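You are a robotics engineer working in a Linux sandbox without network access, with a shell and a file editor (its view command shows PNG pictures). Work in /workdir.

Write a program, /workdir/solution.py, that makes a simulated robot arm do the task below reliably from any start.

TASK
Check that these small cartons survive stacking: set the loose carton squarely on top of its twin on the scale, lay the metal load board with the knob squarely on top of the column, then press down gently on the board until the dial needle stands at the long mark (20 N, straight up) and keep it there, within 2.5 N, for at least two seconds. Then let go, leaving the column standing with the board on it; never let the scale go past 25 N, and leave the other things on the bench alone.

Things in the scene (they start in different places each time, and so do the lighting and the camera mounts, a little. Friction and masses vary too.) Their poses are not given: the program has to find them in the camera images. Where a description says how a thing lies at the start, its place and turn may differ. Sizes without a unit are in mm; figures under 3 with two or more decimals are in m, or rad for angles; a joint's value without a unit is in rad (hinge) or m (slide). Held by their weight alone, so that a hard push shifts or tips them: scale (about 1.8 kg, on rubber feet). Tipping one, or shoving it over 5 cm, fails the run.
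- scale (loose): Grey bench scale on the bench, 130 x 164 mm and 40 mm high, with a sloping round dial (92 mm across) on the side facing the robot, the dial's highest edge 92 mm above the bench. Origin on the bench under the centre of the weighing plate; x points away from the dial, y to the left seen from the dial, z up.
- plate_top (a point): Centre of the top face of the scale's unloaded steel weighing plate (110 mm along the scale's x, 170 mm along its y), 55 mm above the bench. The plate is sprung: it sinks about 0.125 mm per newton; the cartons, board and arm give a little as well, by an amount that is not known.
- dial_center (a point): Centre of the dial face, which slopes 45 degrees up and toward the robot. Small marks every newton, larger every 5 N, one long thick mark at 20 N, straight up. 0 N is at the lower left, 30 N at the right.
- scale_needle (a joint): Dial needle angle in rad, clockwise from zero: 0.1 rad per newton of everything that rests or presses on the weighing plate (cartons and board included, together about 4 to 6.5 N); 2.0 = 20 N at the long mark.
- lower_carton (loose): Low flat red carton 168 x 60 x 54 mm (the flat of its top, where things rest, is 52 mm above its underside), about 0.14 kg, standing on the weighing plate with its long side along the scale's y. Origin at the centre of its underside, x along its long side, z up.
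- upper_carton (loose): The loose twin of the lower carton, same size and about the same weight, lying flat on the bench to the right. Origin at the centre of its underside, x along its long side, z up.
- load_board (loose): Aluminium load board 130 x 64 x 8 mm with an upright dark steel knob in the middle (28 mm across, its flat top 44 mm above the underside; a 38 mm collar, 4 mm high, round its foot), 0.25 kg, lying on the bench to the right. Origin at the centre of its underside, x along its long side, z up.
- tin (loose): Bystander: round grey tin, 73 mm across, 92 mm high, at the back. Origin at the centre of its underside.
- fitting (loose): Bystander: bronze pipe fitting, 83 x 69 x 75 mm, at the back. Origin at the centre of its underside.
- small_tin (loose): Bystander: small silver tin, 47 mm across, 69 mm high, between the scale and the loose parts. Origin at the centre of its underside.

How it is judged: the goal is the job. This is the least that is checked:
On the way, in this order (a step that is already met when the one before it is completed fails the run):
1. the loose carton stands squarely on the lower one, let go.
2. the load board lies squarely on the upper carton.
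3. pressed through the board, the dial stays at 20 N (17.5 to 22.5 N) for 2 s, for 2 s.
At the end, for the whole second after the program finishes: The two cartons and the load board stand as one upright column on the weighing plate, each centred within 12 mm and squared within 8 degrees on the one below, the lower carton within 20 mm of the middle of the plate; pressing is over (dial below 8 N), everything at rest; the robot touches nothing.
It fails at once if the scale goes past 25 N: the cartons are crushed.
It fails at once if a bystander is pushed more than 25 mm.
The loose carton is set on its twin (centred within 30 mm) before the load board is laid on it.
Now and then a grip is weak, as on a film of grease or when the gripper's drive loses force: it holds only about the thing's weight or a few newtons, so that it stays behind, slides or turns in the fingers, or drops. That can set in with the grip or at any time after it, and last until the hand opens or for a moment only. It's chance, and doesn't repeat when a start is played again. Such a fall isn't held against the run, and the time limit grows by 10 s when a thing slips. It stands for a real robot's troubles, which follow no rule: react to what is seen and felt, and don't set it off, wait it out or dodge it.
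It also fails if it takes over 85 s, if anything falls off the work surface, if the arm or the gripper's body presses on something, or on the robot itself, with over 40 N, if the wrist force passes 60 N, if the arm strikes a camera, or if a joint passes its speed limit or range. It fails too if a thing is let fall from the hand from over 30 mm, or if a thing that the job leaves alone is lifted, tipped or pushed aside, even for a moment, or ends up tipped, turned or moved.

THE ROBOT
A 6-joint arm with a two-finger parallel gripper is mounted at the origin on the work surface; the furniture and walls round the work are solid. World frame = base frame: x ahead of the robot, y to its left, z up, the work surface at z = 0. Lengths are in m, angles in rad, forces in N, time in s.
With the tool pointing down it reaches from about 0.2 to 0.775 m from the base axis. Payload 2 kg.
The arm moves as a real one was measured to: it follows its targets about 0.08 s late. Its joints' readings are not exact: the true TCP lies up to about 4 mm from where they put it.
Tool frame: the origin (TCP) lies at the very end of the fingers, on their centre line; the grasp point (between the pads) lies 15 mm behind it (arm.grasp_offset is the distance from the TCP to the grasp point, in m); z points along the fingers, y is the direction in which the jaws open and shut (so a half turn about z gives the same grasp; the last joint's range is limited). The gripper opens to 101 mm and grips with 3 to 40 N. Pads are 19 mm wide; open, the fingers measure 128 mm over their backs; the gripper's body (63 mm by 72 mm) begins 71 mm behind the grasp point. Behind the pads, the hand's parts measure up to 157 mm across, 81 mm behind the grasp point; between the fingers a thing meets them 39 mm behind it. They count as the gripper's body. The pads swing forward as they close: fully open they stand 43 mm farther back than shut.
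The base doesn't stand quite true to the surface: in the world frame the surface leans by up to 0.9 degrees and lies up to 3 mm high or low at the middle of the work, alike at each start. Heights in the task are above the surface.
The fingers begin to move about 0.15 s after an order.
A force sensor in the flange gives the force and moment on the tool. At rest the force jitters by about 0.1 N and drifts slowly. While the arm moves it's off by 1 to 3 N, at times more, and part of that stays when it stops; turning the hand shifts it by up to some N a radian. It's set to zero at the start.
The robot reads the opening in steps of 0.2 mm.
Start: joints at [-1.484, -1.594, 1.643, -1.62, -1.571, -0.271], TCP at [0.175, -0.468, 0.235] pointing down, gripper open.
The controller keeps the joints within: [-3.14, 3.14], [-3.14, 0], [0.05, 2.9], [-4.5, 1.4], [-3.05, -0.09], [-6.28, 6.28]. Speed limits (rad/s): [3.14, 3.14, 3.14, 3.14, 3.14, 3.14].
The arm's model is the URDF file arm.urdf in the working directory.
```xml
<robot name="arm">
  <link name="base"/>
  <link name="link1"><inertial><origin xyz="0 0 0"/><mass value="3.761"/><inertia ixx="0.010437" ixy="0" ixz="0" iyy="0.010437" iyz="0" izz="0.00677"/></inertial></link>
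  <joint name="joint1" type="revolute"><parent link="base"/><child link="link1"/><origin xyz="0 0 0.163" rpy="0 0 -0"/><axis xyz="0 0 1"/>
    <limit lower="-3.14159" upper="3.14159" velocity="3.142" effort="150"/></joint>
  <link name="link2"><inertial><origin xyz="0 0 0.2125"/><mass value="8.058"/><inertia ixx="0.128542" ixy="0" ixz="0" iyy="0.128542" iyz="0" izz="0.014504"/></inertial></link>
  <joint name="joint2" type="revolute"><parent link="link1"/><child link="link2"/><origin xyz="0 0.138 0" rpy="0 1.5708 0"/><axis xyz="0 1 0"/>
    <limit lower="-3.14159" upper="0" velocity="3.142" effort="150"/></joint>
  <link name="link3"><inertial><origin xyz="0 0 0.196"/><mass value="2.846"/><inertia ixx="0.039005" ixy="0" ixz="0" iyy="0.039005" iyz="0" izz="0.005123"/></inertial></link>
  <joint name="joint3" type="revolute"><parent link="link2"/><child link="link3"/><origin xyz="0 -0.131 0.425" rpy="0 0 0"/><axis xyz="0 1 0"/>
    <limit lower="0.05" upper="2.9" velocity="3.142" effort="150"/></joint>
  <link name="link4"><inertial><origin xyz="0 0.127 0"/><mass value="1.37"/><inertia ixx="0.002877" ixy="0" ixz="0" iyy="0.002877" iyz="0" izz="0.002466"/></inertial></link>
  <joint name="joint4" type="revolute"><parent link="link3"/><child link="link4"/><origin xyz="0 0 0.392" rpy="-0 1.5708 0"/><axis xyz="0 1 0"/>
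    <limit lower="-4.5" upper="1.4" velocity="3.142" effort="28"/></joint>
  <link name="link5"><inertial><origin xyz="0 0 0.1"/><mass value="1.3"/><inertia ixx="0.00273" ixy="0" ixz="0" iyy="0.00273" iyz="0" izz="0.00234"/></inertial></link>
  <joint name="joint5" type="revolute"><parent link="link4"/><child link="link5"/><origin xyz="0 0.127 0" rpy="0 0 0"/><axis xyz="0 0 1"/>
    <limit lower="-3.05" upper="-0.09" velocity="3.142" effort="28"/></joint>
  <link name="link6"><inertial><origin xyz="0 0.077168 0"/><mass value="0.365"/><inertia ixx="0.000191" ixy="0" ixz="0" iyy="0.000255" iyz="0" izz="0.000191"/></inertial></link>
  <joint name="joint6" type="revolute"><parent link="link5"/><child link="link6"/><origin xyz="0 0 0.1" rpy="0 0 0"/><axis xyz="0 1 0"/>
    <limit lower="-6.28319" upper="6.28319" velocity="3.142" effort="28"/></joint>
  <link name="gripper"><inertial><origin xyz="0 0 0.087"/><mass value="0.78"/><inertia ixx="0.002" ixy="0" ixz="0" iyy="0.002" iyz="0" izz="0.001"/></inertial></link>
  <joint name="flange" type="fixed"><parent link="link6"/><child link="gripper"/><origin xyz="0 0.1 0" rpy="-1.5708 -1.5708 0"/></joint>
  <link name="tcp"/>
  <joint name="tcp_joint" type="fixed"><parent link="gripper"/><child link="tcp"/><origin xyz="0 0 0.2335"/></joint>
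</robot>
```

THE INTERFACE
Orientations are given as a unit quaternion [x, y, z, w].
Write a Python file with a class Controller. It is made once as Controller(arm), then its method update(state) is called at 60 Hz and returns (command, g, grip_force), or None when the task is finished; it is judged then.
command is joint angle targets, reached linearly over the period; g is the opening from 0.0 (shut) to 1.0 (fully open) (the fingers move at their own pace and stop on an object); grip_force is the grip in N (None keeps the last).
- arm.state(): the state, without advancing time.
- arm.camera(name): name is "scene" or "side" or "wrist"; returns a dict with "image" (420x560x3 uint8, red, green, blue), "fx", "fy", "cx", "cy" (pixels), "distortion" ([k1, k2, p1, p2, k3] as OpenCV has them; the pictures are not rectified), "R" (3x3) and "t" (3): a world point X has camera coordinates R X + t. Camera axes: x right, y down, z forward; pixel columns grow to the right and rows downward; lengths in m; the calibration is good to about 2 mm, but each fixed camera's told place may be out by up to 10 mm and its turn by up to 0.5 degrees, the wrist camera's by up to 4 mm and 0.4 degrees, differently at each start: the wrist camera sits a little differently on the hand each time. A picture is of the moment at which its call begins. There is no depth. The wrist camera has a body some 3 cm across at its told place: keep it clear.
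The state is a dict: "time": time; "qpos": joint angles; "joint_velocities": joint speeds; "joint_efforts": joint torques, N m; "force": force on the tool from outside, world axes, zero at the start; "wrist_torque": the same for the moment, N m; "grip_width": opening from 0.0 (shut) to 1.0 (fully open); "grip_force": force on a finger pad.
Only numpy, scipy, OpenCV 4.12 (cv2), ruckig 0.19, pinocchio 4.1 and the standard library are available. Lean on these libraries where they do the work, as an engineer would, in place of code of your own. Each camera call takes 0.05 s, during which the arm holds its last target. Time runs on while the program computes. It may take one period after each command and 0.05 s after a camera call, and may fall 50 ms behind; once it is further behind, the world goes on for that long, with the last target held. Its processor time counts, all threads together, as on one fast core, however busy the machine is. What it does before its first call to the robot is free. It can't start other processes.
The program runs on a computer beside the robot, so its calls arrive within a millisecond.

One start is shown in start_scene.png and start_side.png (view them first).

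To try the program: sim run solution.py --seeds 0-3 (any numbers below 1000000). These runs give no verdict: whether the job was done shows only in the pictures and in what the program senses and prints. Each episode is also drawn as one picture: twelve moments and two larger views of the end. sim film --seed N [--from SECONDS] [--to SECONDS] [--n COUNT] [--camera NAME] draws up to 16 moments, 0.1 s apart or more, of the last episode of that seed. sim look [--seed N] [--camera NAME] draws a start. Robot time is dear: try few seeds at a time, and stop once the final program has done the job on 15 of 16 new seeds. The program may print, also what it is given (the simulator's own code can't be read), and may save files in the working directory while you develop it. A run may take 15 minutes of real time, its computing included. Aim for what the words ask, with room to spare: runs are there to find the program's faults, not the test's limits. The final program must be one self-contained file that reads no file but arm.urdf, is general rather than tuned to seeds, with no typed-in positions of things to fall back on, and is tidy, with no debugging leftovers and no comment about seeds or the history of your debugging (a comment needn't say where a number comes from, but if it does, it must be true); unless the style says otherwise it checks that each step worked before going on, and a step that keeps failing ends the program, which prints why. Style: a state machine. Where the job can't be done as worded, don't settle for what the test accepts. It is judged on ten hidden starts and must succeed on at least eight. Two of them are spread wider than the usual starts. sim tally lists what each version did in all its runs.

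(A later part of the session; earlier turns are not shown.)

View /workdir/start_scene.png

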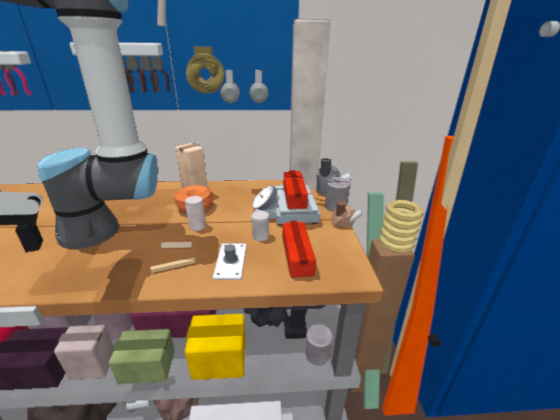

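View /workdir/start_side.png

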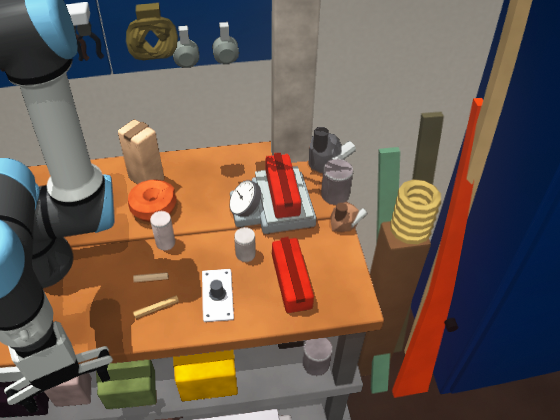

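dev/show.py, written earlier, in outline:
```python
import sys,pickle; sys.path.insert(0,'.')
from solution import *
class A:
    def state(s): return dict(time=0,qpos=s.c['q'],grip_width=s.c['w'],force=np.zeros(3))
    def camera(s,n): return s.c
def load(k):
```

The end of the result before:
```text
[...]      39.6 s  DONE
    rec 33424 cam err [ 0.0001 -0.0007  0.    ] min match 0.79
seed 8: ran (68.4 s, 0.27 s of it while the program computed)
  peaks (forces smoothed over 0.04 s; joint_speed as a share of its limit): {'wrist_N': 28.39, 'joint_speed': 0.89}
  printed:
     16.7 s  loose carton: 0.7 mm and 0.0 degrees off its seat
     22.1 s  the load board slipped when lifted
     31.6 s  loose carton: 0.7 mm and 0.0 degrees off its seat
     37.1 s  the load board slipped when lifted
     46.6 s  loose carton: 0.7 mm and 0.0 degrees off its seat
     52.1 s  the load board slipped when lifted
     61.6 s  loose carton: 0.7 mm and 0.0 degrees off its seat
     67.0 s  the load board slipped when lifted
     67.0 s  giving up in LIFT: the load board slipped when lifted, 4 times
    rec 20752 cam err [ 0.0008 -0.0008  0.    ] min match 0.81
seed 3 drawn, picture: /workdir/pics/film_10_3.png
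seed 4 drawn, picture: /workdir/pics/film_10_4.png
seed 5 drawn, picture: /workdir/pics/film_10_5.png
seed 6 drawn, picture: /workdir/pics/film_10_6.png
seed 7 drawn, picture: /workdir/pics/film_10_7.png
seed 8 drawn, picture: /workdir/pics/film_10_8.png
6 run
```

```bash
cd /workdir; cat > dev/lg.py <<'E'
import sys; sys.path.insert(0,'dev')
from show import *
d,view=load(sys.argv[1]); a,b,n=map(float,sys.argv[2:5])
for l in d['log']:
    if a<l[0]<b and int(l[0]*60+.5)%int(n)==0: print(round(l[0],2),l[1],l[2].round(1),round(l[3]*101,1),round(l[4],1),l[5])
E
python dev/show.py 20752 0 24; python dev/lg.py 20752 20 27 8;  python dev/show.py 16010 0 40; python dev/lg.py 16010 6.7 9 4; python dev/lg.py 16010 26.8 29 4; cp m.png m2.png; python dev/show.py 49734 0 25
```

View /workdir/m.png

View /workdir/m2.png

```text
1 1.9 FIND_SCALE lower carton [ 0.559   0.1202  0.0543  1.3753  0.0016 -0.0001] held [-0.0151 -0.0061 -0.1457 -3.0754  0.0016 -0.0002] 0.99 100.9
2 2.6 FIND_SCALE lower carton [0.5589 0.1203 0.0541 1.3757 0.003  0.0002] held [-0.0001 -0.0002 -0.1451 -3.1412  0.003   0.0002] 1.0 100.9
3 4.2 CALIBRATE lower carton [ 0.5586  0.1188  0.0534  1.37   -0.0001 -0.0023] held [ 0.0002  0.0015 -0.1459 -1.5761 -0.0001 -0.0023] 0.96 100.9
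5 6.6 FIND_PART loose carton [ 0.5812 -0.1518  0.0009  2.748   0.0013 -0.0013] held [-0.006   0.015  -0.1441  3.1408  0.0014 -0.0013] 0.94 100.9
6 7.2 FIND_PART loose carton [ 0.5811 -0.1518  0.0007  2.7475  0.0018  0.0004] held [-0.0001 -0.     -0.1452  3.1411  0.0017  0.0004] 1.0 100.9
8 9.8 GRIP loose carton [ 0.5815 -0.1514  0.001   2.7479 -0.0026 -0.0001] held [ 0.0001  0.0004 -0.0098 -3.1412 -0.003   0.    ] 1.0 59.8
9 10.8 LIFT loose carton [ 0.5816 -0.1514  0.1458  2.7447 -0.0026  0.0001] held [ 0.0001  0.0005 -0.0095  3.1387 -0.0031  0.    ] 1.0 59.8
10 12.6 SET_DOWN loose carton [ 0.5581  0.1204  0.1468  1.3757 -0.013   0.0004] held [-0.0006  0.0005 -0.009   3.1414 -0.016   0.0001] 0.98 59.8
11 16.7 INSPECT loose carton [ 0.5573  0.1199  0.1058  1.3758  0.0022 -0.0002] held [-0.0001 -0.0007 -0.1454 -3.1414  0.0022 -0.0002] 1.0 100.9
13 18.4 FIND_PART load board [ 0.4048 -0.1532 -0.0013  1.2744 -0.0015 -0.0043] held [-0.004   0.0143 -0.1463  1.5364 -0.0015 -0.0043] 1.0 100.9
14 20.8 GRIP load board [ 0.4048 -0.153  -0.0013  1.2771  0.0002  0.0119] held [-0.0003  0.0002 -0.0165  1.5734  0.      0.0126] 0.98 26.9
15 22.1 LIFT load board [ 0.4058 -0.1558  0.2046  1.279   0.0002  0.0353] held [ 0.0016 -0.0022 -0.0091  1.5754  0.0001  0.0355] 0.81 26.9
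16 22.2 LIFT load board [ 0.4056 -0.1556  0.2049  1.2793 -0.      0.0406] held [ 0.0015 -0.0021 -0.0093  1.5757  0.0002  0.0402] 0.84 26.9
20.13 GRIP [5.3 0.1 0. ] 48.0 0.0 [ 0.4048 -0.1532  0.0275 -0.2964  0.      0.    ]
20.27 GRIP [ 5.8 -0.5  0.2] 48.0 0.0 [ 0.4047 -0.1531  0.0176 -0.2965  0.0006  0.0002]
20.4 GRIP [ 5.1 -1.2  0.3] 48.0 0.0 [ 0.4047 -0.1531  0.015  -0.2964  0.0004  0.0002]
20.53 GRIP [ 5.1 -1.  -0. ] 45.1 0.0 [ 0.4048 -0.1532  0.015  -0.2964  0.     -0.    ]
20.67 GRIP [ 4.6 -1.2  1. ] 28.0 0.7 [ 0.4048 -0.1532  0.015  -0.2963 -0.     -0.    ]
20.8 LIFT [4.6 0.1 5. ] 26.9 26.0 [ 0.405  -0.1533  0.0152 -0.2964 -0.0007 -0.0002]
20.93 LIFT [ 5.6 -0.2  2.8] 26.9 26.2 [ 0.405  -0.1533  0.0153 -0.2964 -0.0006 -0.0002]
21.07 LIFT [ 4.6  0.  -3. ] 26.9 27.1 [ 0.4045 -0.1529  0.0178 -0.2964  0.0011  0.0004]
21.2 LIFT [ 5.9 -0.5 -3.6] 26.9 27.1 [ 0.4044 -0.1529  0.0311 -0.2964  0.0015  0.0006]
21.33 LIFT [ 5.   0.9 -3.3] 26.9 27.1 [ 0.4045 -0.1529  0.0568 -0.2964  0.0015  0.0006]
21.47 LIFT [ 4.9 -1.4 -3.5] 26.9 27.1 [ 0.4048 -0.1531  0.0935 -0.2964  0.0009  0.0004]
21.6 LIFT [ 3.8 -0.9 -3.3] 26.9 27.1 [ 0.4049 -0.1532  0.1334 -0.2964  0.0004  0.0002]
21.73 LIFT [ 4.9 -0.9 -2.6] 26.9 27.1 [ 0.405  -0.1533  0.1705 -0.2964 -0.0002 -0.0001]
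21.87 LIFT [ 3.8 -0.5 -1.4] 26.9 27.1 [ 0.405  -0.1533  0.1969 -0.2964 -0.0005 -0.0002]
22.0 LIFT [ 5.9  0.1 -1.9] 26.9 27.1 [ 0.4049 -0.1532  0.2109 -0.2964 -0.0004 -0.0002]
22.4 LIFT [ 5.1 -0.6 -2.5] 26.9 27.1 [ 0.4047 -0.1531  0.214  -0.2964  0.0004  0.0002]
22.53 LIFT [ 5.3  0.3 -2.4] 26.9 27.1 [ 0.4048 -0.1531  0.2109 -0.2964  0.0002  0.0001]
22.67 LIFT [ 5.5 -0.  -1.8] 26.9 27.1 [ 0.4047 -0.1531  0.2044 -0.2964  0.0005  0.0002]
22.8 LIFT [ 5.4 -1.3 -1.9] 26.9 27.1 [ 0.4047 -0.1531  0.1978 -0.2964  0.0005  0.0002]
22.93 LIFT [ 5.5 -0.2 -1.8] 26.9 27.1 [ 0.4047 -0.1531  0.1911 -0.2964  0.0005  0.0002]
23.07 LIFT [ 5.2 -0.1 -2.5] 26.9 27.1 [ 0.4047 -0.1531  0.1844 -0.2964  0.0005  0.0002]
23.2 LIFT [ 5.7 -0.1 -2.3] 26.9 27.1 [ 0.4047 -0.1531  0.1778 -0.2964  0.0005  0.0002]
23.33 LIFT [ 4.9 -0.8 -3. ] 26.9 27.1 [ 0.4047 -0.1531  0.1711 -0.2964  0.0006  0.0002]
23.47 LIFT [ 5.4 -0.5 -1.9] 26.9 27.1 [ 0.4047 -0.1531  0.1644 -0.2964  0.0005  0.0002]
23.6 LIFT [ 4.8  0.2 -2.1] 26.9 27.1 [ 0.4047 -0.1531  0.1578 -0.2964  0.0006  0.0002]
23.73 LIFT [ 5.8  0.  -2.2] 26.9 27.1 [ 0.4047 -0.1531  0.1511 -0.2964  0.0005  0.0002]
23.87 LIFT [ 5.2 -1.2 -2.5] 26.9 27.1 [ 0.4047 -0.1531  0.1444 -0.2964  0.0005  0.0002]
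24.0 LIFT [ 4.6 -1.2 -2.1] 26.9 27.1 [ 0.4047 -0.1531  0.1378 -0.2964  0.0005  0.0002]
24.13 LIFT [ 5.2 -1.1 -2. ] 26.9 27.1 [ 0.4047 -0.1531  0.1311 -0.2964  0.0005  0.0002]
24.27 LIFT [ 5.5 -0.  -2. ] 26.9 27.1 [ 0.4047 -0.1531  0.1244 -0.2964  0.0005  0.0002]
24.4 LIFT [ 5.1  0.1 -2.1] 26.9 27.1 [ 0.4047 -0.1531  0.1178 -0.2964  0.0005  0.0002]
24.53 LIFT [ 5.3 -0.4 -1.9] 26.9 27.1 [ 0.4047 -0.1531  0.1111 -0.2964  0.0005  0.0002]
24.67 LIFT [ 5.9 -0.8 -3. ] 26.9 27.1 [ 0.4047 -0.1531  0.1044 -0.2964  0.0006  0.0002]
24.8 LIFT [ 4.9 -0.7 -1.6] 26.9 27.1 [ 0.4047 -0.1531  0.0978 -0.2964  0.0005  0.0002]
24.93 LIFT [ 5.3 -0.1 -2.2] 26.9 27.1 [ 0.4047 -0.1531  0.0911 -0.2964  0.0005  0.0002]
25.07 LIFT [ 6.1 -0.2 -2.5] 26.9 27.1 [ 0.4047 -0.1531  0.0844 -0.2964  0.0005  0.0002]
25.2 LIFT [ 5.2 -0.6 -2.2] 26.9 27.1 [ 0.4047 -0.1531  0.0778 -0.2964  0.0005  0.0002]
25.33 LIFT [ 5.8 -0.4 -2.4] 26.9 27.1 [ 0.4047 -0.1531  0.0711 -0.2964  0.0005  0.0002]
25.47 LIFT [ 5.6  0.7 -2.3] 26.9 27.1 [ 0.4047 -0.1531  0.0645 -0.2964  0.0005  0.0002]
25.6 LIFT [ 5.7 -0.1 -2.7] 26.9 27.1 [ 0.4047 -0.1531  0.0578 -0.2964  0.0005  0.0002]
25.73 LIFT [ 5.  -0.6 -1.8] 26.9 27.1 [ 0.4047 -0.1531  0.0511 -0.2964  0.0005  0.0002]
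25.87 LIFT [ 5.7 -0.9 -1.9] 26.9 27.1 [ 0.4047 -0.1531  0.0445 -0.2964  0.0005  0.0002]
26.0 LIFT [ 5.3 -0.4 -1.6] 26.9 27.1 [ 0.4047 -0.1531  0.0378 -0.2964  0.0005  0.0002]
26.13 LIFT [ 5.5  0.4 -2.1] 26.9 27.1 [ 0.4047 -0.1531  0.0311 -0.2964  0.0005  0.0002]
26.27 LIFT [ 5.4 -0.6 -2.8] 26.9 27.1 [ 0.4047 -0.1531  0.0245 -0.2964  0.0005  0.0002]
26.4 LIFT [ 5.6 -0.1 -2.4] 26.9 27.1 [ 0.4047 -0.153   0.0179 -0.2964  0.0005  0.0002]
26.53 LET_GO [ 0.1  3.6 27.9] 26.9 30.1 [ 0.4054 -0.1536  0.015  -0.2964 -0.002  -0.0008]
26.67 LET_GO [ 6.5 -0.4  1. ] 28.2 0.5 [ 0.4057 -0.1538  0.0149 -0.2963 -0.0029 -0.0011]
26.8 LET_GO [4.9 0.1 0.1] 44.5 0.0 [ 0.4048 -0.1532  0.0138 -0.2964 -0.0001 -0.    ]
26.93 LET_GO [ 5.  -0.  -0.1] 48.0 0.0 [ 0.4048 -0.1532  0.0138 -0.2964 -0.      0.    ]
1 1.9 FIND_SCALE lower carton [0.557  0.1171 0.0524 1.5282 0.0053 0.0005] held [ 0.0069 -0.     -0.1475  3.0988  0.0053  0.0004] 1.0 100.9
2 3.6 CALIBRATE lower carton [ 0.5551  0.1216  0.0505  1.5283 -0.0014 -0.0025] held [ 0.0019  0.0024 -0.1495 -1.6133 -0.0014 -0.0025] 1.0 100.9
4 4.8 FIND_PART loose carton [ 0.561  -0.0579 -0.0017  0.3991  0.0055  0.0001] held [ 0.0022  0.0054 -0.1467 -3.1351  0.0054  0.0001] 0.98 100.9
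6 7.3 GRIP loose carton [ 0.5619 -0.0579 -0.0022  0.3988 -0.0029 -0.0001] held [-0.0007  0.0003 -0.0106  3.1413 -0.0027  0.    ] 0.98 59.8
7 7.6 LIFT loose carton [ 0.5618 -0.0579 -0.0021  0.3966 -0.0027  0.    ] held [-0.0007  0.0003 -0.0106  3.1391 -0.0028  0.    ] 1.0 60.1
8 12.1 INSPECT loose carton [0.5582 0.1204 0.0526 1.5281 0.0026 0.0002] held [-0.0001 -0.     -0.1968  3.1415  0.0026  0.0002] 1.0 100.9
9 12.8 INSPECT lower carton [0.5583 0.1203 0.052  1.5276 0.0051 0.0006] held [-0.     -0.     -0.1454  3.141   0.0051  0.0005] 1.0 100.9
11 14.3 FIND_PART loose carton [ 0.561  -0.0579 -0.0017  0.397   0.0054  0.0001] held [ 0.0022  0.0055 -0.1466 -3.1373  0.0053  0.0001] 0.99 100.9
13 16.8 GRIP loose carton [ 0.5619 -0.0579 -0.0022  0.3963 -0.0036 -0.0001] held [-0.0008  0.0003 -0.0106  3.1409 -0.0034  0.    ] 0.96 59.8
14 17.9 LIFT loose carton [ 0.5616 -0.0582  0.1425  0.3943  0.0067 -0.0003] held [-0.0003  0.0004 -0.0114  3.139   0.0071  0.    ] 1.0 59.8
15 19.4 SET_DOWN loose carton [ 0.5581  0.121   0.1439  1.5256 -0.0151  0.0004] held [-0.0014  0.0002 -0.0105  3.139  -0.0184  0.    ] 1.0 59.8
16 23.6 INSPECT loose carton [0.5579 0.1201 0.1035 1.5278 0.0044 0.0005] held [ 0.0002 -0.0004 -0.1455 -3.1414  0.0044  0.0005] 1.0 100.9
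18 25.0 FIND_PART load board [ 0.4486 -0.1602 -0.0044  2.0567 -0.0002  0.0054] held [-0.0011  0.0054 -0.1494 -1.6084 -0.0002  0.0054] 1.0 100.9
19 27.5 GRIP load board [ 0.45   -0.1598 -0.004   2.0575  0.0006 -0.027 ] held [-0.0013  0.0001 -0.0162 -1.5699 -0.     -0.0267] 0.95 26.9
20 27.8 LIFT load board [ 0.4497 -0.1598 -0.0041  2.0558 -0.0001 -0.0181] held [-0.0012  0.0002 -0.0163 -1.5717 -0.0002 -0.0181] 0.96 27.7
21 33.0 INSPECT load board [ 0.5996  0.1217  0.1442  1.57   -0.      0.0001] held [ 0.0416  0.0034 -0.1563  1.613   0.      0.    ] 0.44 100.9
22 34.6 INSPECT loose carton [0.5579 0.1201 0.1036 1.5278 0.0043 0.0005] held [ 0.0002 -0.0004 -0.1454 -3.1414  0.0042  0.0005] 1.0 100.9
24 36.1 FIND_PART load board [ 0.4491 -0.1605 -0.0044  2.0569 -0.0001  0.0056] held [-0.0013  0.0059 -0.1494 -1.6082 -0.0001  0.0056] 1.0 100.9
25 38.5 GRIP load board [ 0.4504 -0.1602 -0.004   2.0572  0.0007 -0.0168] held [-0.0012  0.0001 -0.0162 -1.5704  0.     -0.0164] 0.95 26.9
26 39.8 LIFT load board [ 0.4499 -0.1603  0.1949  2.0612  0.0004 -0.0156] held [-0.0008  0.0002 -0.0163 -1.5664  0.0002 -0.0155] 0.95 26.9
6.73 GRIP [ 3.6 -2.7  0.4] 80.1 0.0 [ 0.5609 -0.0578  0.0127 -2.7425 -0.0002 -0.0002]
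6.8 GRIP [ 4.  -2.5 -0.4] 80.1 0.0 [ 0.5609 -0.0578  0.0097 -2.7425 -0.0004 -0.0003]
6.87 GRIP [ 3.9 -1.9 -0.5] 80.1 0.0 [ 0.5609 -0.0578  0.0084 -2.7425 -0.0005 -0.0004]
6.93 GRIP [ 4.  -2.1 -0.1] 80.1 0.0 [ 0.561  -0.0578  0.0082 -2.7425 -0.0002 -0.0002]
7.0 GRIP [ 4.  -1.9 -0. ] 80.1 0.0 [ 0.561  -0.0578  0.0082 -2.7425 -0.0001 -0.0001]
7.07 GRIP [ 3.9 -2.  -0.5] 72.9 0.0 [ 0.561  -0.0579  0.0082 -2.7425  0.     -0.    ]
7.13 GRIP [ 3.8 -2.1 -0.4] 64.4 0.0 [ 0.5611 -0.0579  0.0083 -2.7425  0.     -0.    ]
7.2 GRIP [ 3.5 -1.9  2.4] 59.8 22.6 [ 0.5612 -0.0579  0.0084 -2.7425  0.0003  0.0002]
7.27 GRIP [ 3.9 -2.2  1.8] 59.8 22.5 [ 0.5611 -0.0579  0.0084 -2.7425  0.0003  0.0002]
7.4 LIFT [ 4.2 -2.5 -0.1] 59.9 8.9 [ 0.5611 -0.0579  0.0083 -2.7425  0.0001  0.0002]
7.47 LIFT [ 3.9 -2.3 -0.3] 60.1 4.0 [ 0.561  -0.0579  0.0084 -2.7425  0.      0.0001]
7.53 LIFT [ 4.  -2.  -0.3] 60.1 3.6 [ 0.561  -0.0579  0.0084 -2.7425 -0.0001  0.    ]
7.67 LIFT [ 3.9 -1.9 -0.4] 60.1 3.6 [ 0.561  -0.0579  0.0085 -2.7425 -0.      0.    ]
7.73 LIFT [ 3.7 -1.7  0.2] 60.1 3.5 [ 0.561  -0.0579  0.0084 -2.7425 -0.0001  0.    ]
7.8 LIFT [ 3.6 -1.6  0.6] 60.1 3.5 [ 0.5611 -0.0579  0.0083 -2.7425  0.0001  0.0001]
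7.87 LIFT [ 3.8 -2.   0.1] 60.1 3.5 [ 0.5611 -0.0579  0.0079 -2.7425  0.0001  0.0001]
7.93 LIFT [ 3.9 -2.   0.3] 60.1 3.5 [ 0.5611 -0.0579  0.0074 -2.7425  0.0001  0.0001]
8.0 LIFT [ 4.2 -1.7  0.2] 60.1 3.5 [ 0.5611 -0.0579  0.0069 -2.7425  0.0001  0.0001]
8.07 LIFT [ 4.2 -1.9  0.7] 60.1 3.5 [ 0.5611 -0.0579  0.0063 -2.7425  0.      0.    ]
8.13 LIFT [ 3.8 -1.4  0.8] 60.1 3.5 [ 0.5611 -0.0579  0.0058 -2.7425  0.0001  0.    ]
8.2 LIFT [ 3.7 -1.7  0.8] 60.1 3.5 [ 0.561  -0.0579  0.0052 -2.7425  0.      0.    ]
8.27 LIFT [ 3.9 -1.7  0.5] 60.1 3.5 [ 0.5611 -0.0579  0.0047 -2.7425  0.0001  0.0001]
8.33 LIFT [ 4.1 -1.6  1. ] 60.1 3.5 [ 0.5611 -0.0579  0.0042 -2.7425  0.0001  0.0001]
8.4 LIFT [ 4.4 -1.9  0.4] 60.1 3.5 [ 0.561  -0.0579  0.0036 -2.7425  0.      0.    ]
8.47 LIFT [ 4.4 -1.6  0.7] 60.1 3.5 [ 0.5611 -0.0579  0.0031 -2.7425  0.      0.0001]
8.53 LIFT [ 4.3 -1.8  0.7] 60.1 3.6 [ 0.5611 -0.0579  0.0026 -2.7425  0.0001  0.0001]
8.6 LET_GO [ 4.3 -1.6  0.7] 60.1 3.6 [ 0.561  -0.0579  0.0024 -2.7425  0.      0.0001]
8.67 LET_GO [ 4.5 -1.8  0.8] 60.1 3.6 [ 0.5611 -0.0579  0.0023 -2.7425  0.      0.    ]
8.73 LET_GO [ 4.2 -1.8  0.7] 60.1 3.6 [ 0.561  -0.0579  0.0023 -2.7425 -0.      0.    ]
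8.8 LET_GO [ 4.3 -1.9  0.8] 67.3 0.0 [ 0.561  -0.0579  0.0023 -2.7425 -0.      0.    ]
8.87 LET_GO [ 4.2 -1.9  0.8] 75.6 0.0 [ 0.561  -0.0579  0.0023 -2.7425 -0.     -0.    ]
8.93 LET_GO [ 4.1 -2.1  0.5] 79.9 0.0 [ 0.561  -0.0579  0.0023 -2.7425 -0.     -0.    ]
26.87 GRIP [ 4.5 -1.3 -0.3] 48.0 0.0 [ 0.4486 -0.1601  0.0187 -2.6557 -0.0002 -0.0002]
26.93 GRIP [ 3.9 -1.8  0.3] 48.0 0.0 [ 0.4485 -0.1601  0.0146 -2.6558 -0.0003 -0.0005]
27.0 GRIP [ 4.4 -2.  -0.1] 48.0 0.0 [ 0.4485 -0.1601  0.0127 -2.6558 -0.0002 -0.0004]
27.07 GRIP [ 4.6 -2.4 -0.2] 48.0 0.0 [ 0.4485 -0.1601  0.012  -2.6558 -0.0002 -0.0004]
27.13 GRIP [ 4.7 -2.2  0.3] 48.0 0.0 [ 0.4486 -0.1601  0.012  -2.6557 -0.0001 -0.0001]
27.2 GRIP [ 4.4 -2.1  0. ] 45.1 0.0 [ 0.4486 -0.1602  0.012  -2.6557 -0.0001 -0.    ]
27.27 GRIP [ 4.3 -1.9  0.1] 36.5 0.0 [ 0.4486 -0.1602  0.012  -2.6557  0.      0.    ]
27.33 GRIP [ 4.3 -2.1  0. ] 28.0 0.0 [ 0.4486 -0.1602  0.012  -2.6557  0.      0.    ]
27.4 GRIP [ 4.  -1.8  4. ] 26.9 26.9 [ 0.4488 -0.1603  0.0122 -2.6557  0.0003  0.0006]
27.47 LIFT [ 3.7 -1.9  3.9] 26.9 26.9 [ 0.4488 -0.1603  0.0122 -2.6557  0.0003  0.0006]
27.53 LIFT [ 4.6 -2.1  1.6] 26.9 26.7 [ 0.4488 -0.1603  0.0122 -2.6557  0.0003  0.0006]
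27.6 LIFT [ 4.6 -2.3  0.1] 27.5 10.6 [ 0.4487 -0.1602  0.0121 -2.6557  0.0001  0.0003]
27.67 LIFT [ 4.  -2.3 -0.4] 27.7 9.2 [ 0.4486 -0.1602  0.0122 -2.6557  0.     -0.    ]
27.73 LIFT [ 4.2 -2.3 -0.6] 27.7 9.1 [ 0.4486 -0.1602  0.0122 -2.6557  0.      0.    ]
27.87 LIFT [ 4.1 -2.2 -0.6] 27.7 9.1 [ 0.4486 -0.1602  0.0122 -2.6558 -0.     -0.    ]
27.93 LIFT [ 3.7 -1.5  0.9] 27.7 8.9 [ 0.4486 -0.1601  0.0121 -2.6557 -0.     -0.    ]
28.0 LIFT [ 4.  -1.6  1.3] 27.7 9.0 [ 0.4487 -0.1602  0.0119 -2.6557  0.0001  0.    ]
28.07 LIFT [ 3.2 -1.7  1.4] 27.7 9.2 [ 0.4487 -0.1602  0.0114 -2.6557  0.0001  0.0001]
28.13 LIFT [ 3.7 -1.8  1.1] 27.7 9.1 [ 0.4487 -0.1601  0.0109 -2.6557  0.0001  0.0001]
28.2 LIFT [ 3.7 -1.5  0.8] 27.7 9.1 [ 0.4487 -0.1602  0.0103 -2.6557  0.      0.0001]
28.27 LIFT [ 4.1 -1.3  0.8] 27.7 9.1 [ 0.4487 -0.1601  0.0098 -2.6556  0.0001  0.    ]
28.33 LIFT [ 4.1 -1.6  1. ] 27.7 9.1 [ 0.4487 -0.1602  0.0093 -2.6557  0.0001  0.0001]
28.4 LIFT [ 4.2 -1.6  1. ] 27.7 9.1 [ 0.4487 -0.1601  0.0087 -2.6557  0.0001  0.    ]
28.47 LIFT [ 3.5 -1.7  1.1] 27.7 9.1 [ 0.4486 -0.1602  0.0082 -2.6557  0.      0.    ]
28.53 LIFT [ 3.6 -1.8  1.5] 27.7 9.1 [ 0.4487 -0.1602  0.0077 -2.6557  0.0001  0.0001]
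28.6 LIFT [ 2.1 -0.2  6.6] 27.7 10.4 [ 0.4487 -0.1602  0.0072 -2.6557  0.0001  0.0001]
28.67 LET_GO [ 1.6 -0.  12. ] 27.8 10.1 [ 0.449  -0.1604  0.007  -2.6557  0.0005  0.001 ]
28.73 LET_GO [ 1.7 -0.2 12.2] 27.8 9.3 [ 0.4491 -0.1604  0.007  -2.6557  0.0008  0.0014]
28.8 LET_GO [ 3.3 -1.7  1.1] 29.0 0.0 [ 0.4491 -0.1604  0.007  -2.6556  0.0008  0.0014]
28.87 LET_GO [ 3.9 -2.2  0.7] 37.1 0.0 [ 0.4487 -0.1602  0.0065 -2.6557  0.0001  0.0003]
28.93 LET_GO [ 3.5 -2.   0.8] 45.6 0.0 [ 0.4486 -0.1602  0.0064 -2.6557  0.      0.0001]
1 1.8 FIND_SCALE lower carton [0.5482 0.037  0.0512 1.2346 0.001  0.001 ] held [-0.0056  0.0019 -0.1487  3.067   0.0009  0.0009] 0.98 100.9
2 3.5 CALIBRATE lower carton [0.5473 0.0372 0.0497 1.2379 0.0012 0.    ] held [-0.0009 -0.0057 -0.1503 -1.6419  0.0012  0.    ] 0.99 100.9
4 6.0 FIND_PART loose carton [ 0.4242 -0.1665 -0.0038  2.8693  0.0056 -0.0001] held [ 0.0055  0.0072 -0.1488  3.1312  0.0056 -0.0001] 0.99 100.9
6 8.5 GRIP loose carton [ 0.4243 -0.167  -0.0041  2.8691 -0.0004  0.    ] held [ 0.0002 -0.0005 -0.0104  3.1414 -0.0008 -0.0001] 1.0 59.8
7 9.6 LIFT loose carton [ 0.4239 -0.167   0.1433  2.8701 -0.0103  0.0001] held [-0.0003 -0.0005 -0.0098 -3.1408 -0.0108 -0.0001] 0.98 59.8
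8 11.4 SET_DOWN loose carton [ 0.5479  0.0371  0.143  -1.905  -0.0061 -0.0004] held [-0.0003 -0.0007 -0.0105 -3.1395 -0.0069 -0.0001] 1.0 59.8
9 17.8 INSPECT loose carton [0.5467 0.0372 0.1027 1.2345 0.0056 0.0005] held [ 0.0007 -0.001  -0.1455  3.1414  0.0056  0.0005] 1.0 100.9
11 19.5 FIND_PART load board [ 0.6584 -0.1617 -0.0046  1.3064 -0.0004 -0.0052] held [ 0.0036  0.0075 -0.1495  1.5683 -0.0003 -0.0053] 1.0 100.9
12 21.9 GRIP load board [ 0.6587 -0.1623 -0.0041  1.3057  0.0002 -0.0019] held [ 0.0002 -0.0005 -0.0161  1.5701  0.0002 -0.0013] 0.95 26.9
13 23.2 LIFT load board [ 0.6605 -0.1668  0.206   1.3103  0.0004 -0.0175] held [ 0.0033 -0.0044 -0.0043  1.5747  0.0003 -0.0173] 0.72 26.9
14 23.4 LIFT load board [ 0.6604 -0.1668  0.2064  1.311   0.0002 -0.0198] held [ 0.0034 -0.0045 -0.0042  1.5753  0.0002 -0.0203] 0.72 26.9
```

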